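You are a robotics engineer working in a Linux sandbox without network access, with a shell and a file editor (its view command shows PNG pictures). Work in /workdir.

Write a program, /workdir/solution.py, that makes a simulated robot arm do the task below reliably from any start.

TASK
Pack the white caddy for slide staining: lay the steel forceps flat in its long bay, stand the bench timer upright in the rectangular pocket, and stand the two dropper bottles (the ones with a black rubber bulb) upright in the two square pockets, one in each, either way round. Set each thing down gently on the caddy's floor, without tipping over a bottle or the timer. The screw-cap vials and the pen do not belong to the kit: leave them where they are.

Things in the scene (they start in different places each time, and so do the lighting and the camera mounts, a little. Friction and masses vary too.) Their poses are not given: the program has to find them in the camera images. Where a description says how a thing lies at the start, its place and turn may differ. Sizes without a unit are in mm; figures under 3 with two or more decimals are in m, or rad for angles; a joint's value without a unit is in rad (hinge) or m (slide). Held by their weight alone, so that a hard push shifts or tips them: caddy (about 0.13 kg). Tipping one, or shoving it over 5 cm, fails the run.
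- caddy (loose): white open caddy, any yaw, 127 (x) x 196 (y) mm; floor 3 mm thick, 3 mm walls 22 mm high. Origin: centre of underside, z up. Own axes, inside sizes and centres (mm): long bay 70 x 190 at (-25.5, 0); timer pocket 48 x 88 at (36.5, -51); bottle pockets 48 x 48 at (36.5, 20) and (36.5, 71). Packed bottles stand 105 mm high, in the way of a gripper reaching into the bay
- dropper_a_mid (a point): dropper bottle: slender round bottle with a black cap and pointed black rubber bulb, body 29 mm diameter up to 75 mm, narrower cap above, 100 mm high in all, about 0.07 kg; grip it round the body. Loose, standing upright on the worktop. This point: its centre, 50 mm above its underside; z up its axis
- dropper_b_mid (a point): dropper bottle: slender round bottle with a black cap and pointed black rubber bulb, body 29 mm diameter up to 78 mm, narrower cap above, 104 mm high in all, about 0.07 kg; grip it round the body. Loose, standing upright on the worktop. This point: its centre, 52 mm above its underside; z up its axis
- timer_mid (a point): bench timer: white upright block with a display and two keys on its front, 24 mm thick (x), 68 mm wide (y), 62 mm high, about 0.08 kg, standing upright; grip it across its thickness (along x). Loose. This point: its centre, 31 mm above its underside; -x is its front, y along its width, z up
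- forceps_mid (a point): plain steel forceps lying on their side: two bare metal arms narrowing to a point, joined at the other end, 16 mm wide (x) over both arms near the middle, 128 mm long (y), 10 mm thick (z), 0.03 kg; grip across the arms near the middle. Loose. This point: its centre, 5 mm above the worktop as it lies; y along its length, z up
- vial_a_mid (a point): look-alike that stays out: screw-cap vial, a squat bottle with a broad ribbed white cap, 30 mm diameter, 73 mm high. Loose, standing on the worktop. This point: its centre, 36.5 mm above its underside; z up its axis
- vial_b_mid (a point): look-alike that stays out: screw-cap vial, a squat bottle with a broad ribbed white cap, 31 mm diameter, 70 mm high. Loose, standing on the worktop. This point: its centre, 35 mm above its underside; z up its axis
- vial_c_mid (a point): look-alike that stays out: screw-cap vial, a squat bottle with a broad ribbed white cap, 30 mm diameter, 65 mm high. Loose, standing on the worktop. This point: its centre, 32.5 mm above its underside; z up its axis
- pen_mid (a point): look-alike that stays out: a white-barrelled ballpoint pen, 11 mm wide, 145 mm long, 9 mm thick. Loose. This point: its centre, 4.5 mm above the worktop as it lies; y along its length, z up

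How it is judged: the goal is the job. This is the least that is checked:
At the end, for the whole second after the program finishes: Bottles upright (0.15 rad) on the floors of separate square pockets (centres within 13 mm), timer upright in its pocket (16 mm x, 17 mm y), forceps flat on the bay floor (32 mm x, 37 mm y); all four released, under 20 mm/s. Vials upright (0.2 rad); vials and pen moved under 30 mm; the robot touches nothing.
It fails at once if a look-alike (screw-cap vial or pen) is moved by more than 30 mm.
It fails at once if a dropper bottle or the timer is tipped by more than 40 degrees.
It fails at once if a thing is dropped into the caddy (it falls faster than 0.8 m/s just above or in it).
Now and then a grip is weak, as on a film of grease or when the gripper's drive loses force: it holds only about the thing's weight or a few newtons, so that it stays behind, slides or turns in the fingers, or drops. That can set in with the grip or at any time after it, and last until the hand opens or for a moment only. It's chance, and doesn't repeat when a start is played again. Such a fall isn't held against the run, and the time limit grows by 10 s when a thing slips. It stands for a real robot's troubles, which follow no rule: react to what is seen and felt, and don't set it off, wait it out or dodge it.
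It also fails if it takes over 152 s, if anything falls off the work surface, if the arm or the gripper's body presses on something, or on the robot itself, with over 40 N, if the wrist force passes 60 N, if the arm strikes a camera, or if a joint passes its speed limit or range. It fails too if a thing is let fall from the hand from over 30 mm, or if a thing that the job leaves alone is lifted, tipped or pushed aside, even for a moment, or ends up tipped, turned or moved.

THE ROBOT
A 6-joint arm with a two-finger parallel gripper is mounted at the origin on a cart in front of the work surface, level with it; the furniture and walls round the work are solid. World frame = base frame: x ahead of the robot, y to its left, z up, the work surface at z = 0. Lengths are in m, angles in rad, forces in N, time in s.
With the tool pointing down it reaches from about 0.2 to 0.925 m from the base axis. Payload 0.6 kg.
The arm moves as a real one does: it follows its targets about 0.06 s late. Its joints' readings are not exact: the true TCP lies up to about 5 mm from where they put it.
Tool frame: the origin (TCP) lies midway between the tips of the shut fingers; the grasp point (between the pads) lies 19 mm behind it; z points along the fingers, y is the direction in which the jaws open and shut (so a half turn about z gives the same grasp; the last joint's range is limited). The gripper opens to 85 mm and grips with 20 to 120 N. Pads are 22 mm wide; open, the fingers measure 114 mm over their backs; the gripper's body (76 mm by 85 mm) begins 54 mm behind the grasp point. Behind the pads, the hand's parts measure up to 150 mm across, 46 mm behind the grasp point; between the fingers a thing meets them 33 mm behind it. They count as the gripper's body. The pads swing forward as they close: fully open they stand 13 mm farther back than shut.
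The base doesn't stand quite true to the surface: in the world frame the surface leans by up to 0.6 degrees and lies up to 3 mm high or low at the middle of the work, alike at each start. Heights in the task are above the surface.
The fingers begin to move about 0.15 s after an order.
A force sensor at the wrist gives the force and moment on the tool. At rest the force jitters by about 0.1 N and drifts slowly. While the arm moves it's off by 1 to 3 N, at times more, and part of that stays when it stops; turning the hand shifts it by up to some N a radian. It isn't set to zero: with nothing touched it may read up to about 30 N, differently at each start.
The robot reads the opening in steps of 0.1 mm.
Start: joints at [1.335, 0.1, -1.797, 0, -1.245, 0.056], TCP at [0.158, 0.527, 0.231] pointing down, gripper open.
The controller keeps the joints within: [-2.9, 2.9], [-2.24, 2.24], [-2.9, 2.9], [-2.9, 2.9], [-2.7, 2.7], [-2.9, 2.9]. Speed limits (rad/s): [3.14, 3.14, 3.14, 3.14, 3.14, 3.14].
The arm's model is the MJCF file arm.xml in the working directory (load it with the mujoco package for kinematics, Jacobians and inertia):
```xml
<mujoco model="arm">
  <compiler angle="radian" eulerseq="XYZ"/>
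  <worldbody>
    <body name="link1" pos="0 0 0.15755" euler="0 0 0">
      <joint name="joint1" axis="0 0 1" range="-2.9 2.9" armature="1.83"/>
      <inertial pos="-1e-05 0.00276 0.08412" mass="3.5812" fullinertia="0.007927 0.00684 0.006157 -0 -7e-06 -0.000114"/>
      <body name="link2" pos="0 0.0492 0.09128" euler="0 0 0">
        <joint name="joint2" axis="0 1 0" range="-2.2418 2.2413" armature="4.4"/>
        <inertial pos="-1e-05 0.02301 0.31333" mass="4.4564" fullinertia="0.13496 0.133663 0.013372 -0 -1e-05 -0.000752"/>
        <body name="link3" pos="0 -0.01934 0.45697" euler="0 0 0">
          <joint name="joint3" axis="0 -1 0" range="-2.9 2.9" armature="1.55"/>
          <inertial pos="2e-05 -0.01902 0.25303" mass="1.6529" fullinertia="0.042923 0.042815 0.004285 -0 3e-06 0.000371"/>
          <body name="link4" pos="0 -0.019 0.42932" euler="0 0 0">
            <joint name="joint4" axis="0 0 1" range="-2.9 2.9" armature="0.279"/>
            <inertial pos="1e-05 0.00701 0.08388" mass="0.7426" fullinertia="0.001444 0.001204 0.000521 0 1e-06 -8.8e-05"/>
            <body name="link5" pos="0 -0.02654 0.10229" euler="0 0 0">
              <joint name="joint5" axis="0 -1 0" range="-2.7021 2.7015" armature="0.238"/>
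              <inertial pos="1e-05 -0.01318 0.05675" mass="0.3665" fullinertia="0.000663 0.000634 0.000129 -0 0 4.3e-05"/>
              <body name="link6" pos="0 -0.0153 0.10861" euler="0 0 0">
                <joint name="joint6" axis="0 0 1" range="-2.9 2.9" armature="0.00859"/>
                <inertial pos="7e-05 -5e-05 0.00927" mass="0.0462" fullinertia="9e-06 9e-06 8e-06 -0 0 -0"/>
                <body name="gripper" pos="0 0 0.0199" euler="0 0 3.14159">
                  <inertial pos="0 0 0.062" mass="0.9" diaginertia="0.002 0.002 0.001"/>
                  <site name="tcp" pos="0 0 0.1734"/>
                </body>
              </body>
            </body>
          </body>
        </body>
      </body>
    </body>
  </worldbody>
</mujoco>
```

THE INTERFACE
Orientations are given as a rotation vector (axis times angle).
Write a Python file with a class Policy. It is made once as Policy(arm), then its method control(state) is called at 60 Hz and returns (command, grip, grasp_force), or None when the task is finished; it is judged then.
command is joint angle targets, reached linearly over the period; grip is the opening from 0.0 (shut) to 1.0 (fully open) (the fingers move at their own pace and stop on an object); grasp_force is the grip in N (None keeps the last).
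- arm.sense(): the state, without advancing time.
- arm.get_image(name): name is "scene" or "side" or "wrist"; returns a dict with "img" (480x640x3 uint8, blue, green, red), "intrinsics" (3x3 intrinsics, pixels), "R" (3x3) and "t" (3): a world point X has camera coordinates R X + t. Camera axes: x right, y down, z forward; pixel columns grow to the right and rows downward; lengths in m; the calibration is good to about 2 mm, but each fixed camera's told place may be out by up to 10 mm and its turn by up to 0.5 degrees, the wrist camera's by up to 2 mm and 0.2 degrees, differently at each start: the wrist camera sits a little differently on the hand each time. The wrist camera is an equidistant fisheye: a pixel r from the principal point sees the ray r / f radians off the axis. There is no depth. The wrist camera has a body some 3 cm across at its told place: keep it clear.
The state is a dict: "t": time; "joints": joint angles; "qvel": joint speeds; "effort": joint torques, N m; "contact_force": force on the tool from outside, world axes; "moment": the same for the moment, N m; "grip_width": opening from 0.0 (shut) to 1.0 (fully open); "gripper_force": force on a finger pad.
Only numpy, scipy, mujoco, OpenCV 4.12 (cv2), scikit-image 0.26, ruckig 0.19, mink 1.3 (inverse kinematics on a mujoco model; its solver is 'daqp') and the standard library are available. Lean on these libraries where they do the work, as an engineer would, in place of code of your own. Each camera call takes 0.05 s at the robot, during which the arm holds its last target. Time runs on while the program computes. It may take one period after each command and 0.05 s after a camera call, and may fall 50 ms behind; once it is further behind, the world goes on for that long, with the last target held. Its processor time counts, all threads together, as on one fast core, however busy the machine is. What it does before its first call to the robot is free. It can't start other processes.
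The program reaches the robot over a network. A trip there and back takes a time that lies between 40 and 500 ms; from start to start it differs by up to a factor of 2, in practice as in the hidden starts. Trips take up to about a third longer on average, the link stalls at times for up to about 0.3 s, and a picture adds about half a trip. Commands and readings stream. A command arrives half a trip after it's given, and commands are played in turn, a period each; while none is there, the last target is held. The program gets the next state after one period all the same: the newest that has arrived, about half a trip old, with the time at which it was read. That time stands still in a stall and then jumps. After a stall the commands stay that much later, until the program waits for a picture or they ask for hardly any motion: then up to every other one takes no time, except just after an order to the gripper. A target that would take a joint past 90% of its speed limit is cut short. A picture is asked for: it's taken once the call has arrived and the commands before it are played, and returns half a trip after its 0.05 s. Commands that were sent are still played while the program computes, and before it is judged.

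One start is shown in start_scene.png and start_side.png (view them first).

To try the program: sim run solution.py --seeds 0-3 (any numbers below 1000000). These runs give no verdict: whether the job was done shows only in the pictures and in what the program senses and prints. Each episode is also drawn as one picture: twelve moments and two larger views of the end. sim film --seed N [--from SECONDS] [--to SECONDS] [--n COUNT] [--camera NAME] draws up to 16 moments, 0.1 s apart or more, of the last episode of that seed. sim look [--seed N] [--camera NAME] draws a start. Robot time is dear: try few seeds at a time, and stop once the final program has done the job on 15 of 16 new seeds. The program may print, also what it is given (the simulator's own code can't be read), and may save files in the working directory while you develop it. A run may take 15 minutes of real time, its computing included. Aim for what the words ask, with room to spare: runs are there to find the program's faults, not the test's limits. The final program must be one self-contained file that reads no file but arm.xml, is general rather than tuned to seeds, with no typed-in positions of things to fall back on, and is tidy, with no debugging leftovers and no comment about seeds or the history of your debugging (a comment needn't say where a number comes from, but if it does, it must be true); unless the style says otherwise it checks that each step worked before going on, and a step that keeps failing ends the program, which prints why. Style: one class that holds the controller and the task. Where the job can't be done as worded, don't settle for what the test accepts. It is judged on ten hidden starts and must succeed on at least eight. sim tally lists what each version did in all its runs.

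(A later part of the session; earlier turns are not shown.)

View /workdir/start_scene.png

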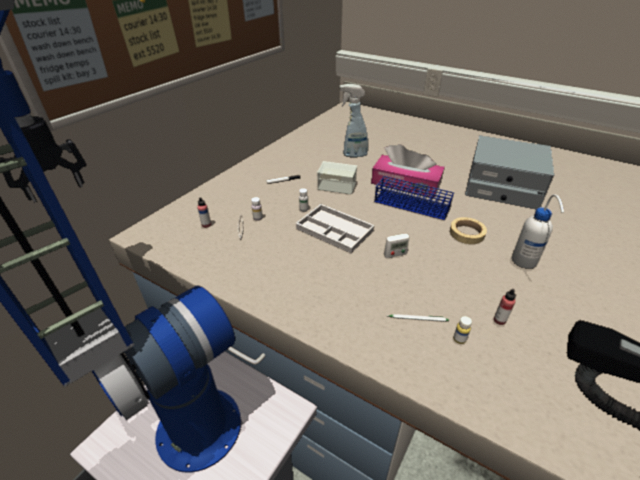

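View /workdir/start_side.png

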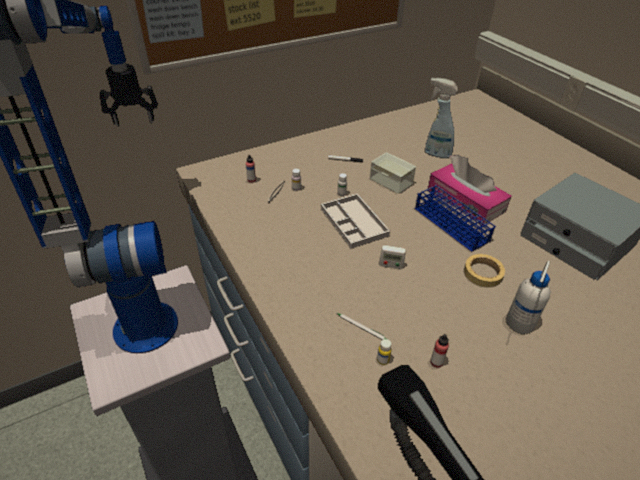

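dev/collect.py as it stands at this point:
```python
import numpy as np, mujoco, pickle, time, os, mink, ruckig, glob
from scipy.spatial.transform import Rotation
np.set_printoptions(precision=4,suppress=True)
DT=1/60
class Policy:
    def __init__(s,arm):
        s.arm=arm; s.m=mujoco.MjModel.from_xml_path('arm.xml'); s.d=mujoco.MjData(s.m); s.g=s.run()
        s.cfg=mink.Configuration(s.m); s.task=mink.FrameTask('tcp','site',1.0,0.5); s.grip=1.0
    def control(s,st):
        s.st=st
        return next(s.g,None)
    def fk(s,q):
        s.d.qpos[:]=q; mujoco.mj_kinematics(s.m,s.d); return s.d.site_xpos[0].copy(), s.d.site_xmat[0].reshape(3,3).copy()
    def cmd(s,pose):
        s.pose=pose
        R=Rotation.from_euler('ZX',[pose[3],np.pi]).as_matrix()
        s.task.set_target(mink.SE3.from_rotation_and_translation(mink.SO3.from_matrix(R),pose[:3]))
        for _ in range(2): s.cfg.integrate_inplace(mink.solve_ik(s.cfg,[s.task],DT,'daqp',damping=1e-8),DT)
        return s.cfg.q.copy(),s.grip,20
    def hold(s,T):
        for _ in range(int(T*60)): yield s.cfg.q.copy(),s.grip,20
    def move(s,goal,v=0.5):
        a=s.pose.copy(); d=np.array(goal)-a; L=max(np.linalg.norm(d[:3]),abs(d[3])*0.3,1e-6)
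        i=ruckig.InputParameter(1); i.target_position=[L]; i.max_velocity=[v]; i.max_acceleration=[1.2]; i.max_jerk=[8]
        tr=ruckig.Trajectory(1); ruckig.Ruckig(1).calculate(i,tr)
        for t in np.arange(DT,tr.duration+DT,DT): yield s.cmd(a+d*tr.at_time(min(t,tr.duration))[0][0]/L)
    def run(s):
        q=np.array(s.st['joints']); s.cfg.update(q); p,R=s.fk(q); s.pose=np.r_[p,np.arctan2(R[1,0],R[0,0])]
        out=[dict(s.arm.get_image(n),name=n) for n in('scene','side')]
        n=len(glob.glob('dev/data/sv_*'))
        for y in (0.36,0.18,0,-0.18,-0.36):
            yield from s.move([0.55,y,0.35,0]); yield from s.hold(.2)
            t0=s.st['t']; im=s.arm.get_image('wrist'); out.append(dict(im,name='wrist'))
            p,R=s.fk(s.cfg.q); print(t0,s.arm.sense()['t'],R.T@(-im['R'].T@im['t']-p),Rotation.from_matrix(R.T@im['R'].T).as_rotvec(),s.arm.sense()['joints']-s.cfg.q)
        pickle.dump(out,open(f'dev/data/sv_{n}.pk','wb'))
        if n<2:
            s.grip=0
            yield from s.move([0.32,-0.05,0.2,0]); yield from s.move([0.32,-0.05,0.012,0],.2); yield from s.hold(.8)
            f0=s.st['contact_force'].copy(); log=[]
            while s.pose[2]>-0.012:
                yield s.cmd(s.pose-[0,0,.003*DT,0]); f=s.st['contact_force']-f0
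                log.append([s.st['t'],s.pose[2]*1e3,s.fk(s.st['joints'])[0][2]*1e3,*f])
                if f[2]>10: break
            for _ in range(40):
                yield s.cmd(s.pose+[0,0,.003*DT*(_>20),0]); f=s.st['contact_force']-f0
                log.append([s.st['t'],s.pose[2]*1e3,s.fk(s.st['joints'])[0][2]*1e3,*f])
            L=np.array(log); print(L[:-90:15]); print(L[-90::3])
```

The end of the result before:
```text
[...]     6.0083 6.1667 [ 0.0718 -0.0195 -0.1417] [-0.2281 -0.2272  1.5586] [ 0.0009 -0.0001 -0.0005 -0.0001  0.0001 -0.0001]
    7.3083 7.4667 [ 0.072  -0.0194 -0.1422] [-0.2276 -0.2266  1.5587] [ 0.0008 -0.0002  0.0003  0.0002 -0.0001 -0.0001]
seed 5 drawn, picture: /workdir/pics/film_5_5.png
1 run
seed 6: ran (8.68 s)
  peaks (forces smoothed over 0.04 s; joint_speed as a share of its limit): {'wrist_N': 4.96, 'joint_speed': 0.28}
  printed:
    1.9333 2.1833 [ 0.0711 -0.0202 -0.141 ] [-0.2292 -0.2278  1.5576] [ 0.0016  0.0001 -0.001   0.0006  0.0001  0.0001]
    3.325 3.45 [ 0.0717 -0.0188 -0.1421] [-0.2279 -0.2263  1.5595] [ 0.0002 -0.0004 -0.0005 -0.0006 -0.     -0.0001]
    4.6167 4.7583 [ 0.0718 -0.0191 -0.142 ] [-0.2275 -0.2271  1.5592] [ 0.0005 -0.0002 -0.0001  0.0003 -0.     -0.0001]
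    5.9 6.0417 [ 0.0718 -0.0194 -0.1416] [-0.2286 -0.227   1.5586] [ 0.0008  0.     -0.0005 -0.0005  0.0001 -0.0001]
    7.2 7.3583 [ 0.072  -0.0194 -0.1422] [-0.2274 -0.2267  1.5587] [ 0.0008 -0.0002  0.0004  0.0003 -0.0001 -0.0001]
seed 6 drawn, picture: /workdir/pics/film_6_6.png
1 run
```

```bash
cd /workdir; python -c "
import cv2,numpy as np,pickle
R=[]
for n in range(5):
    o=pickle.load(open(f'dev/data/sv_{n}.pk','rb')); R.append(np.hstack([o[i]['img'] for i in (2,4,6)]))
cv2.imwrite('m.png',np.vstack(R[:4]))"
```

View /workdir/m.png

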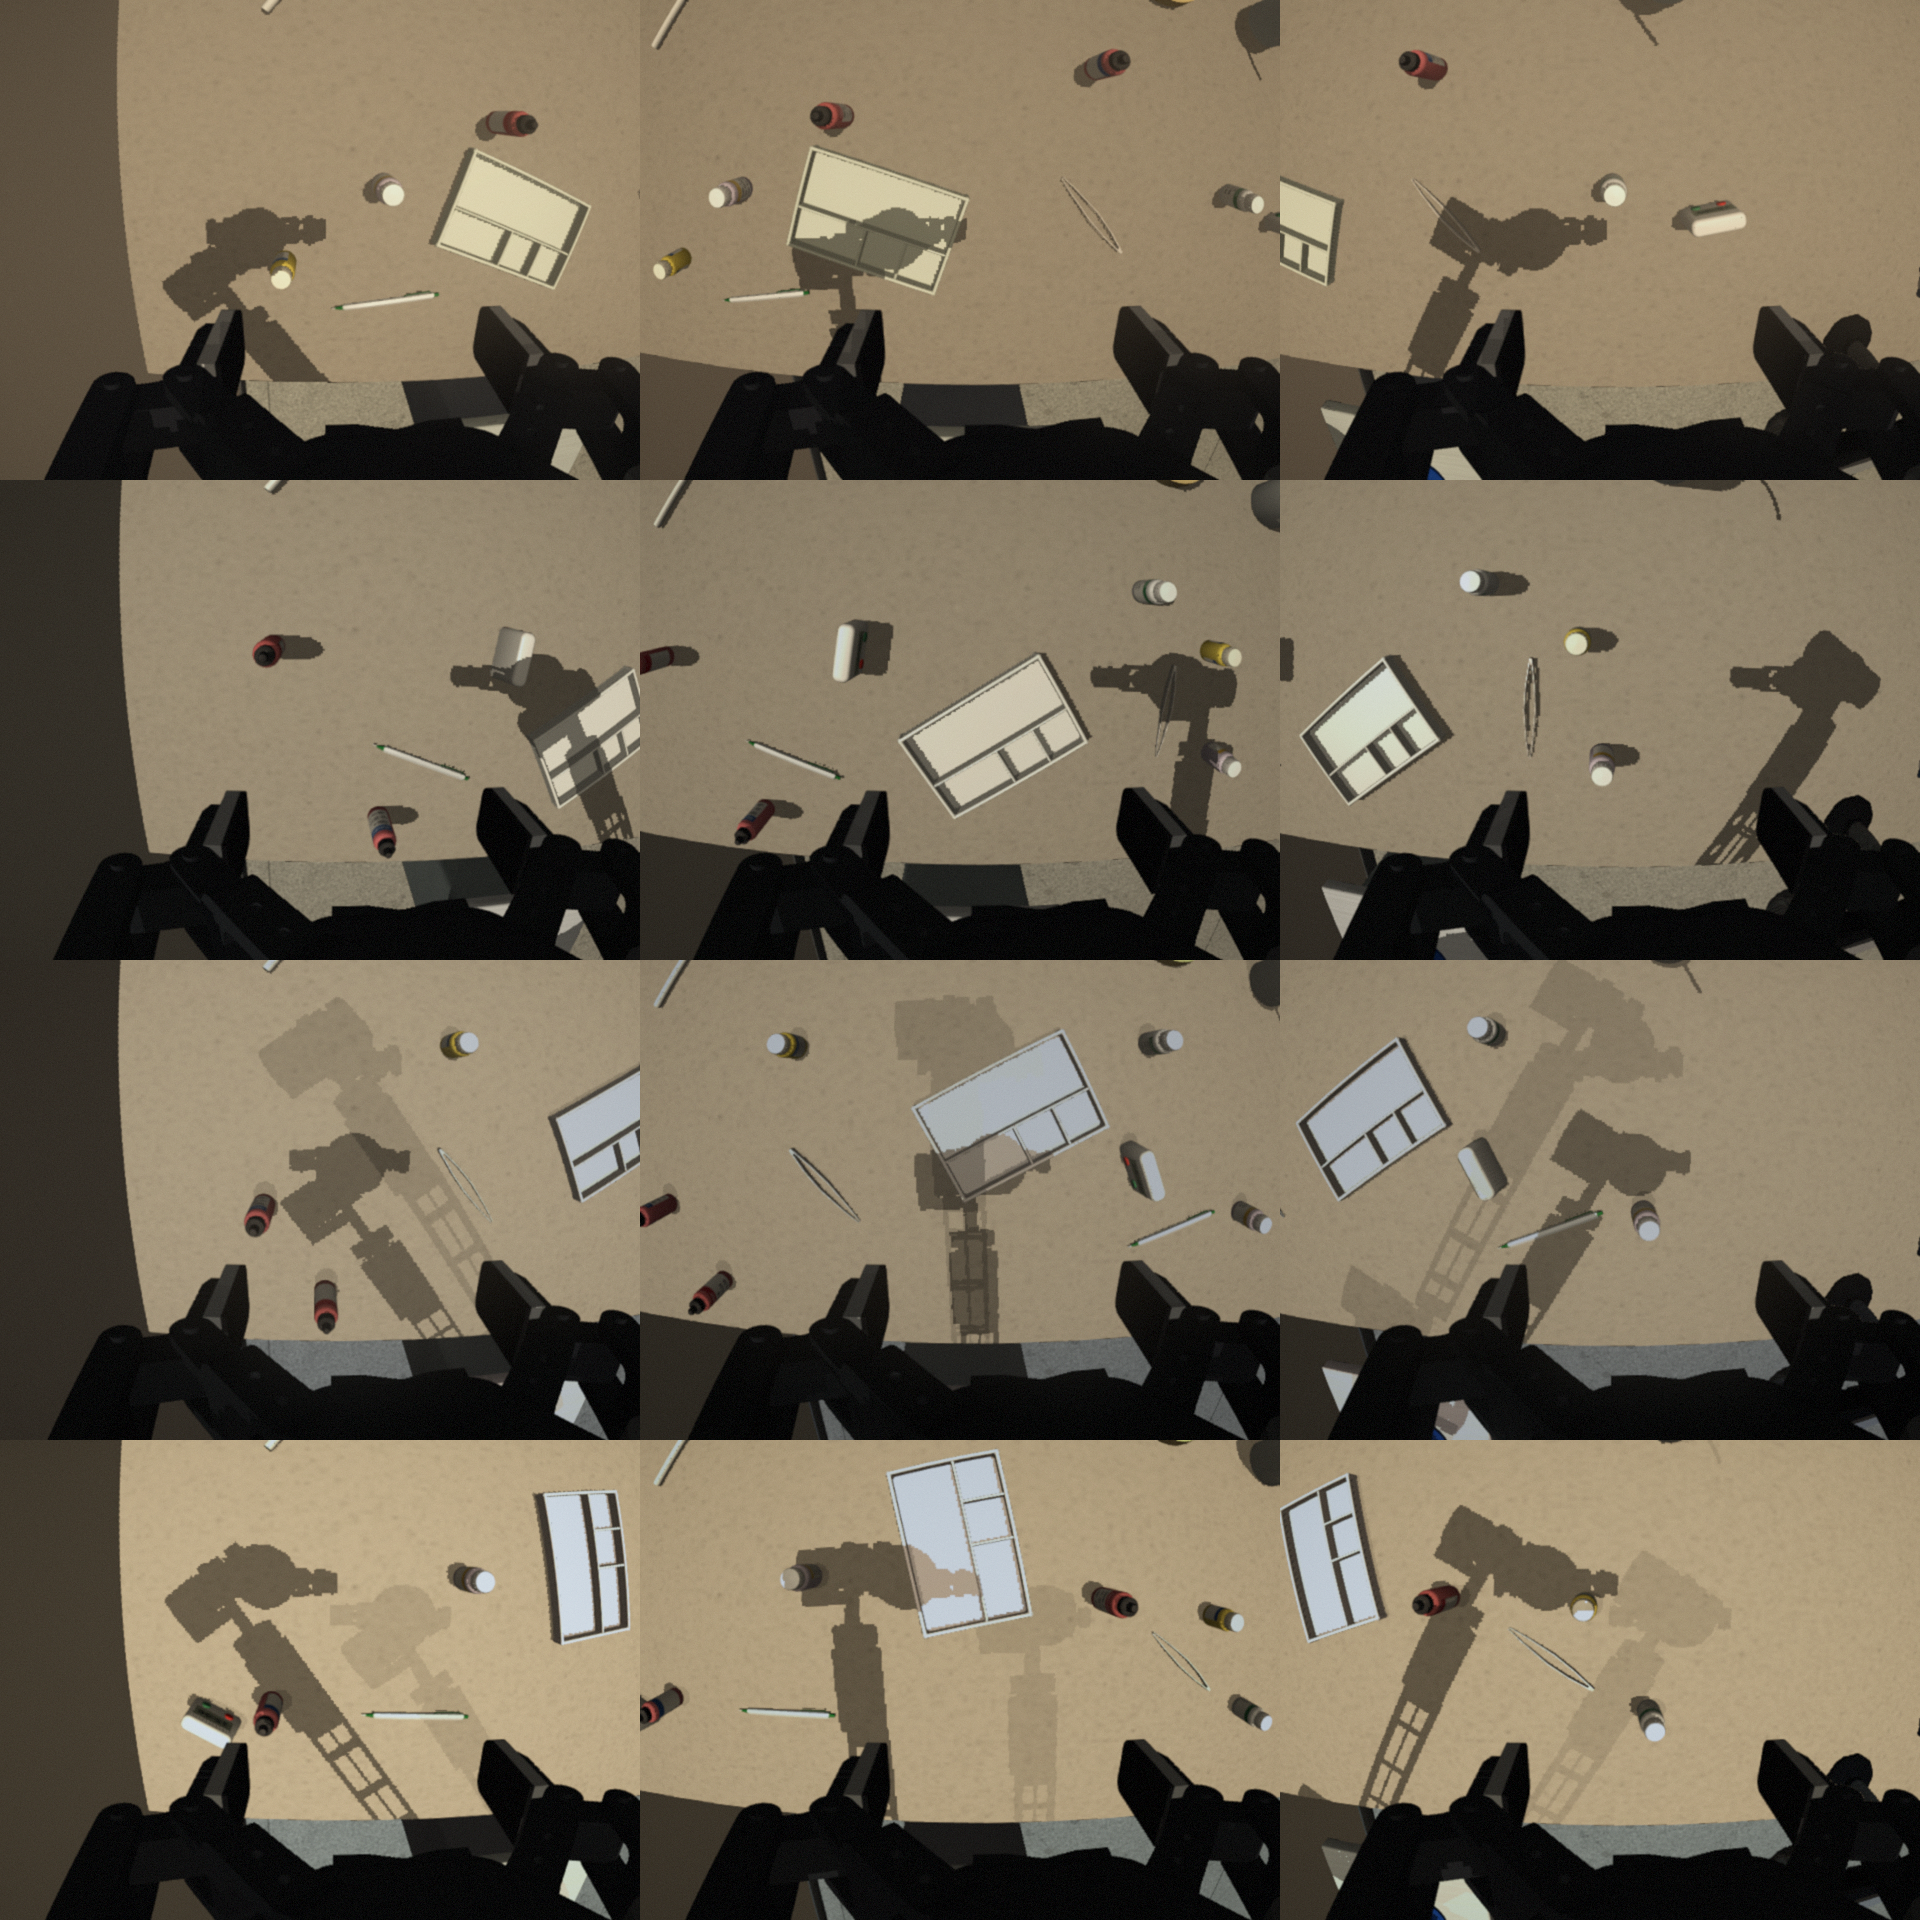

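```bash
cd /workdir; cat > dev/fuse.py <<'E'
import numpy as np,cv2,pickle,sys
def proj(v,P):
    c=P@v['R'].T+v['t']; r=np.hypot(c[...,0],c[...,1])+1e-9; k=np.arctan2(r,c[...,2])/r*v['intrinsics'][0,0]
    return (c[...,0]*k+v['intrinsics'][0,2]).astype('f4'),(c[...,1]*k+v['intrinsics'][1,2]).astype('f4')
xs=np.arange(.78,0.3,-.001); ys=np.arange(.55,-.55,-.001)
X,Y=np.meshgrid(xs,ys,indexing='ij')
rows=[]
for n in (0,2,3):
    V=pickle.load(open(f'dev/data/sv_{n}.pk','rb'))[2:]
    mask=np.max([v['img'].max(2) for v in V],0)>45
    mask[400:]=0
    mask=cv2.erode(mask.astype('u1'),np.ones((15,15)))
    for z in ((0.005,),(0.025,),(0.065,)):
        S=[]
        for v in V:
            u,w=proj(v,np.stack([X,Y,0*X+z[0]],-1))
            im=v['img'].astype('f4'); im/=np.median(im[50:300:4,150::4].reshape(-1,3),0); im[mask==0]=np.nan
            S.append(cv2.remap(im,u,w,cv2.INTER_LINEAR,borderValue=(np.nan,)*3))
        rows.append(np.nan_to_num(np.nanmedian(S,0))*128)
cv2.imwrite('m.png',np.hstack([np.vstack(rows[:3]),np.vstack(rows[3:6])]))
E
python dev/fuse.py 2>/dev/null
```

View /workdir/m.png

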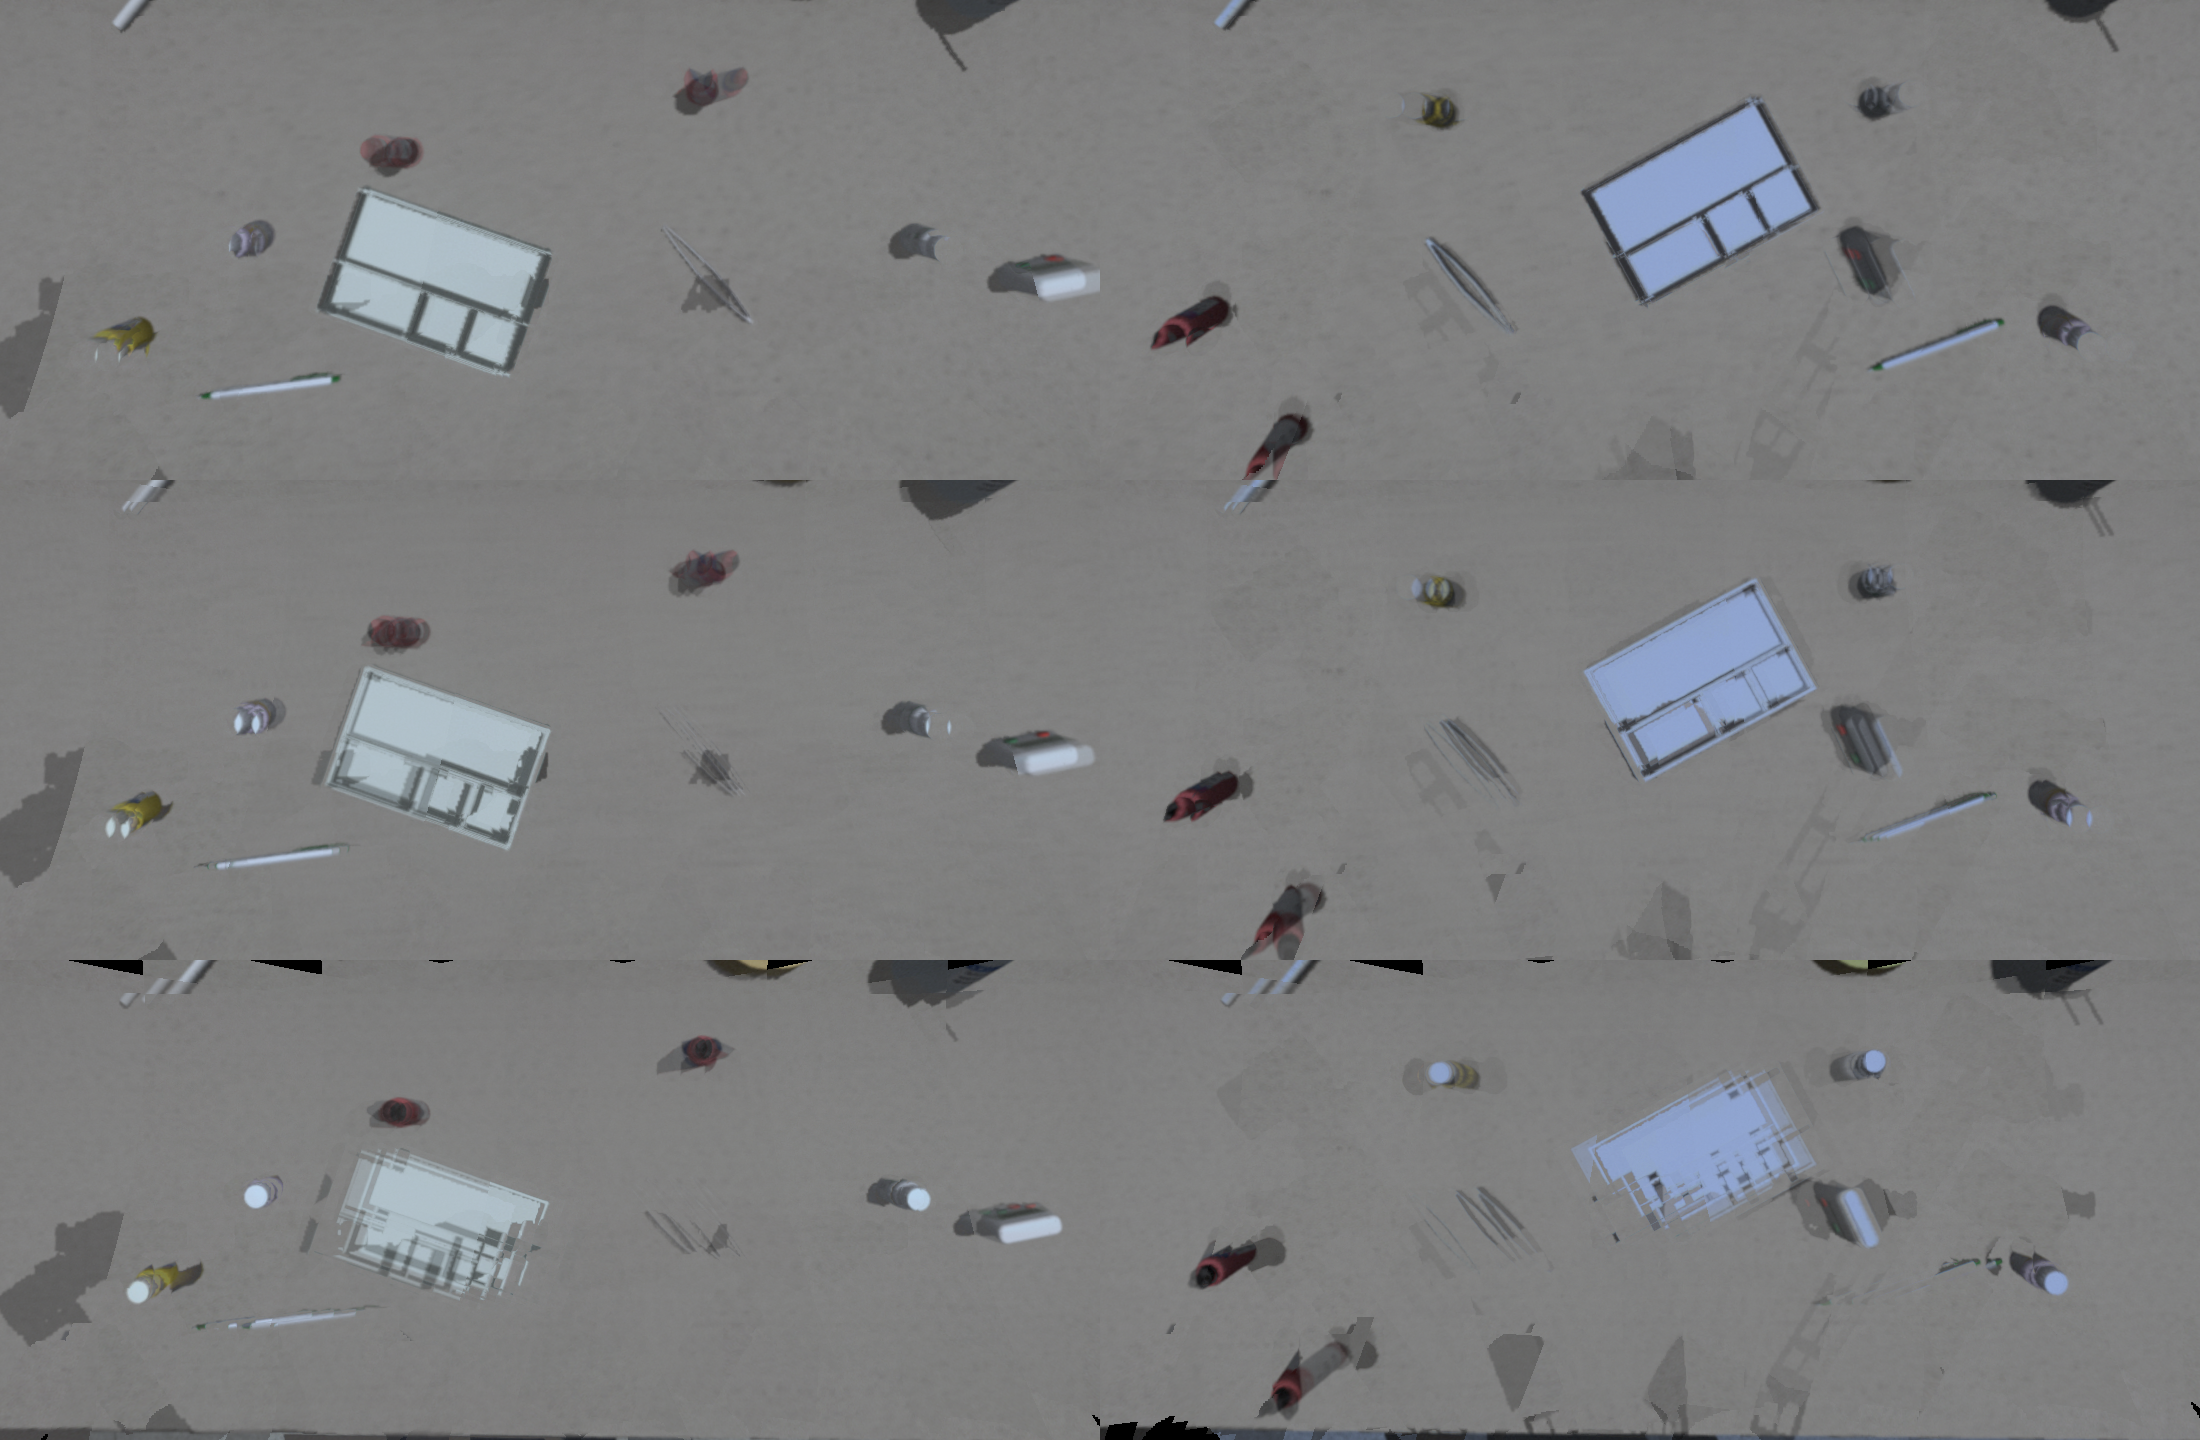

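```bash
cd /workdir; python - <<'E'
s=open('dev/collect.py').read()
i=s.index("        out=[dict(s.arm")
s=s[:i]+'''        out=[]
        for (x,y,yaw) in [(.629,.150,0.),(.691,-.152,0.),(.505,-.158,.72),(.512,-.48,0.)]:
            for back,side,z in ((0.07,0.06,.14),(0,0,.14)):
                c,n=np.cos(yaw),np.sin(yaw)
                yield from s.move([x-back*c-side*n,y-back*n+side*c,z,yaw]); yield from s.hold(.25)
                out.append(s.arm.get_image('wrist'))
        yield from s.move([.691,-.152,.14,0]);  yield from s.move([.691,-.152,.10,0]); yield from s.hold(.25); out.append(s.arm.get_image('wrist'))
        pickle.dump(out,open('dev/data/cu_1.pk','wb'))
'''
open('dev/collect2.py','w').write(s)
E
sim run dev/collect2.py --seeds 1; python -c "
import cv2,numpy as np,pickle
o=[cv2.resize(v['img'][110:350,220:460],None,fx=2.6,fy=2.6,interpolation=cv2.INTER_CUBIC) for v in pickle.load(open('dev/data/cu_1.pk','rb'))]
cv2.imwrite('m.png',np.vstack([np.hstack(o[i:i+3]) for i in (0,3,6)]))"
```

View /workdir/m.png

```text
seed 1: ran (14.78 s)
  peaks (forces smoothed over 0.04 s; joint_speed as a share of its limit): {'wrist_N': 1.8, 'joint_speed': 0.44}
seed 1 drawn, picture: /workdir/pics/film_7_1.png
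1 run
```

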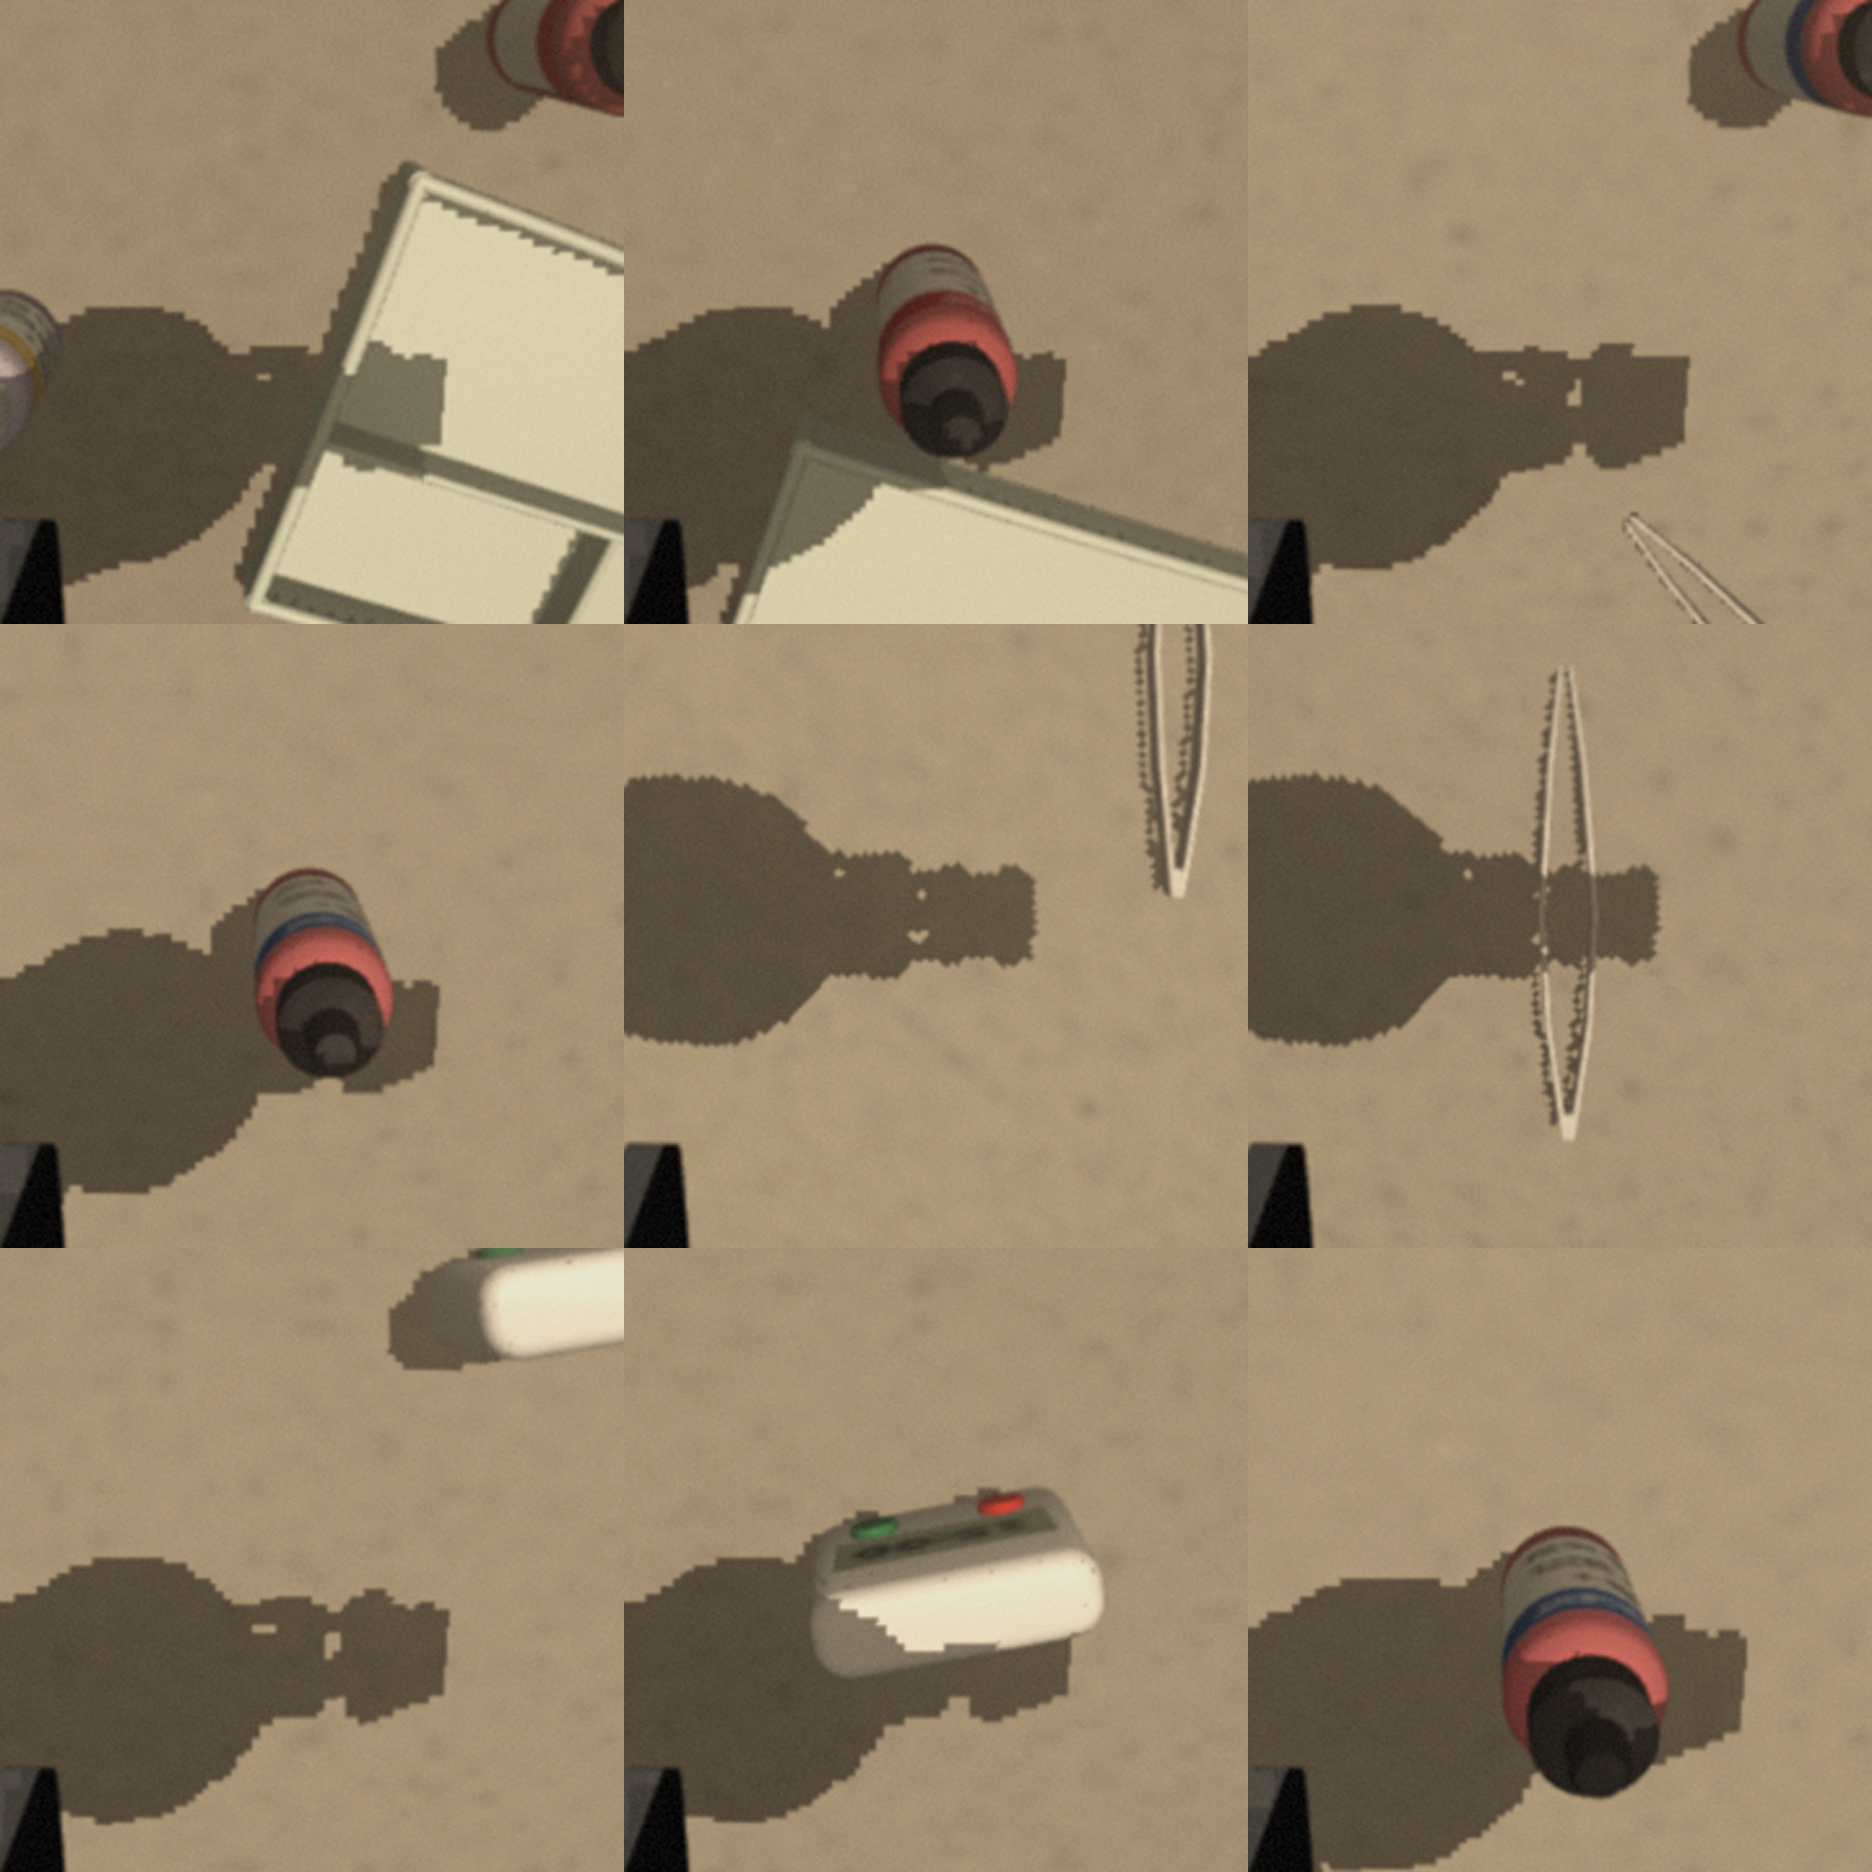

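```bash
cd /workdir; cat > dev/tri.py <<'E'
import numpy as np,cv2,pickle
np.set_printoptions(precision=3,suppress=True)
V=pickle.load(open('dev/data/sv_0.pk','rb'))
cv2.imwrite('m2.png',cv2.resize(np.hstack([V[0]['img'],V[1]['img']]),None,fx=1.5,fy=1.5))
def proj(v,P):
    c=P@v['R'].T+v['t']; r=np.hypot(c[...,0],c[...,1])+1e-9; k=np.arctan2(r,c[...,2])/r*v['intrinsics'][0,0]
    return (c[...,0]*k+v['intrinsics'][0,2]).astype('f4'),(c[...,1]*k+v['intrinsics'][1,2]).astype('f4')
C=pickle.load(open('dev/data/cu_1.pk','rb'))
a=np.arange(-.075,.075,.0002); b=np.arange(-.02,.02,.0002); A,B=np.meshgrid(a,b)
c,s=np.cos(.72),np.sin(.72); R=[]
for z in (.006,.011):
  for v in C[4:6]:
    u,w=proj(v,np.stack([.505+A*c-B*s,-.158+A*s+B*c,0*A+z],-1)); t=cv2.remap(v['img'],u,w,cv2.INTER_CUBIC)
    t[::25,::25]=(0,0,255); R.append(t)
cv2.imwrite('m.png',cv2.resize(np.vstack(R),None,fx=2,fy=2))
E
python dev/tri.py
```

View /workdir/m.png

View /workdir/m2.png

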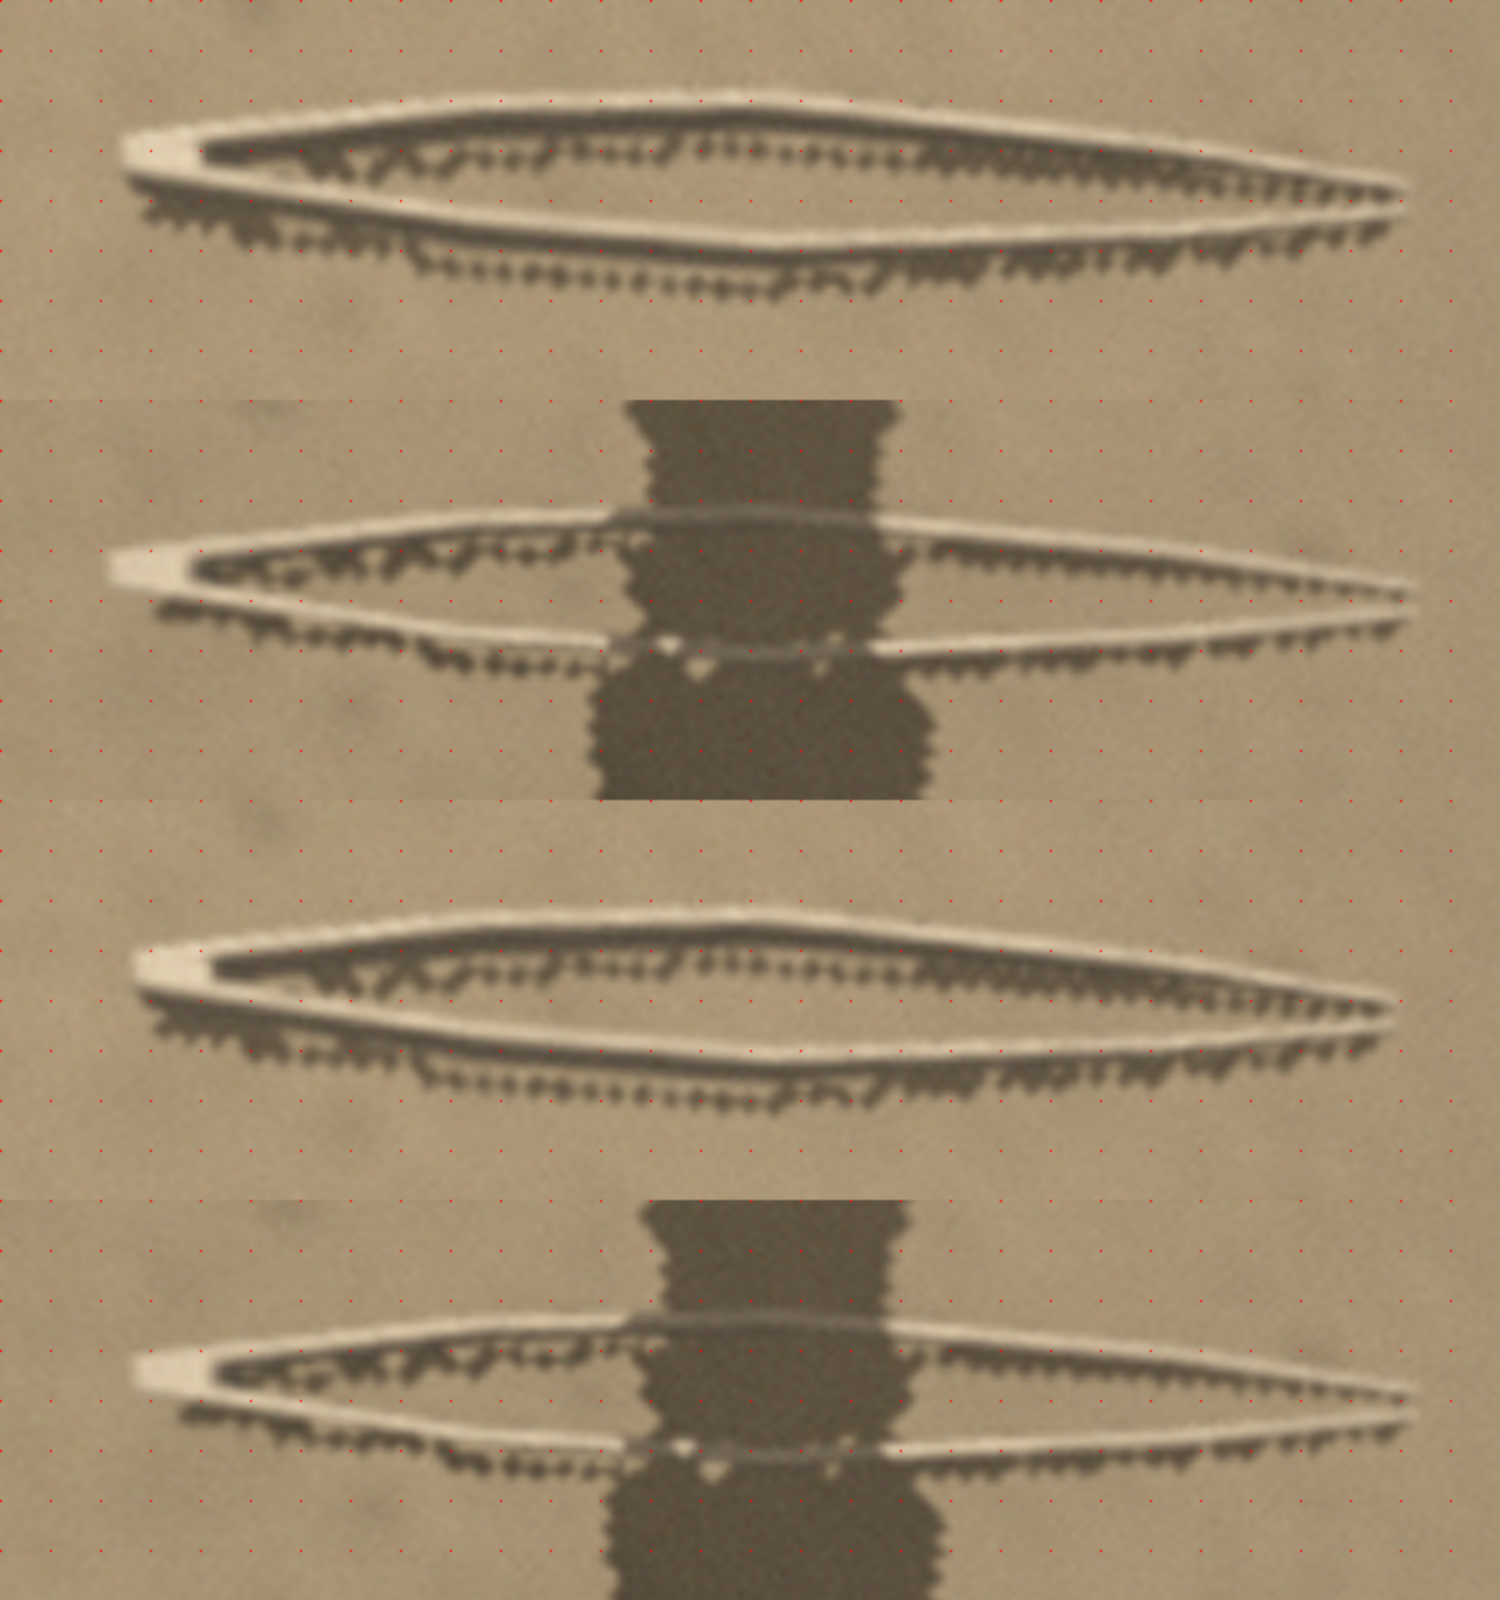

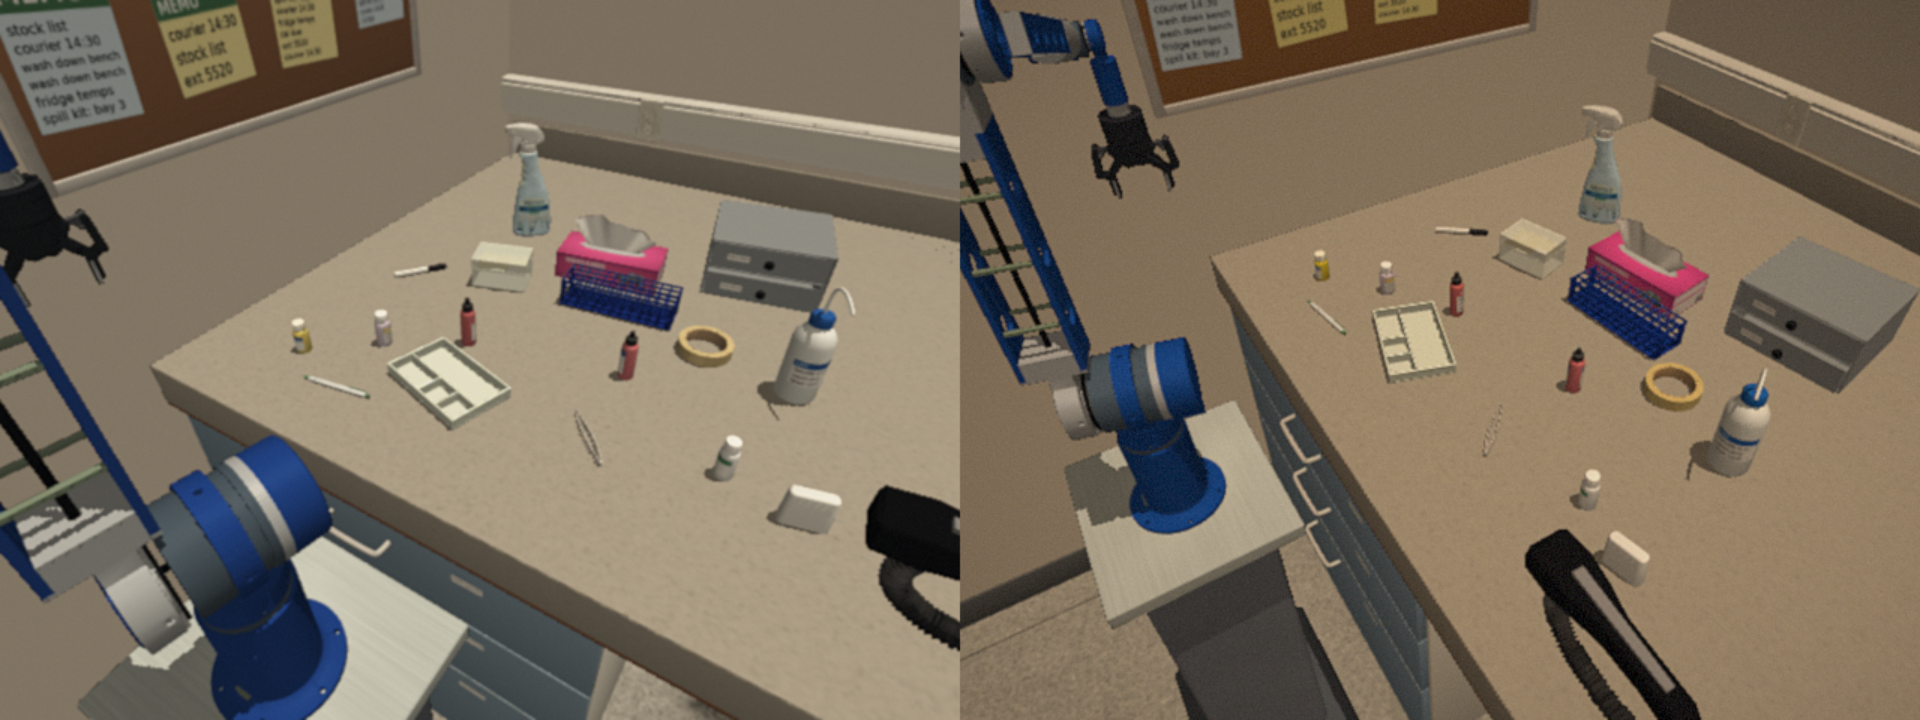

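```bash
cd /workdir; python - <<'E'
import numpy as np,pickle
np.set_printoptions(precision=3,suppress=True)
V=pickle.load(open('dev/data/sv_0.pk','rb'))
def tri(a,b):
    A=0;B=0;L=[]
    for v,p in zip(V,(a,(b[0]-960,b[1]))):
        d=v['R'].T@np.linalg.inv(v['intrinsics'])@np.r_[np.array(p)/1.5,1]; d/=np.linalg.norm(d); C=-v['R'].T@v['t']; M=np.eye(3)-np.outer(d,d); A=A+M;B=B+M@C;L.append((M,C))
    x=np.linalg.solve(A,B); return x,np.linalg.norm(L[0][0]@(x-L[0][1]))
print(tri((885,487),(1565,531)),tri((868,510),(1530,548)),tri((955,525),(1575,572)),tri((885,580),(1553,610)))
print('wash',tri((823,315),(1755,390)),tri((852,312),(1762,375)),tri((840,290),(1765,371)))
E
```

```text
(array([ 0.362, -0.501,  0.25 ]), np.float64(0.0027016588837396743)) (array([ 0.321, -0.493,  0.247]), np.float64(0.007678325419488228)) (array([ 0.333, -0.552,  0.262]), np.float64(0.0025617283093722736)) (array([ 0.329, -0.536,  0.163]), np.float64(0.005079776701064557))
wash (array([ 0.813, -0.417,  0.154]), np.float64(0.002148928646312086)) (array([ 0.775, -0.441,  0.208]), np.float64(0.012320256807552155)) (array([ 0.802, -0.425,  0.209]), np.float64(0.0029834983629091704))
```

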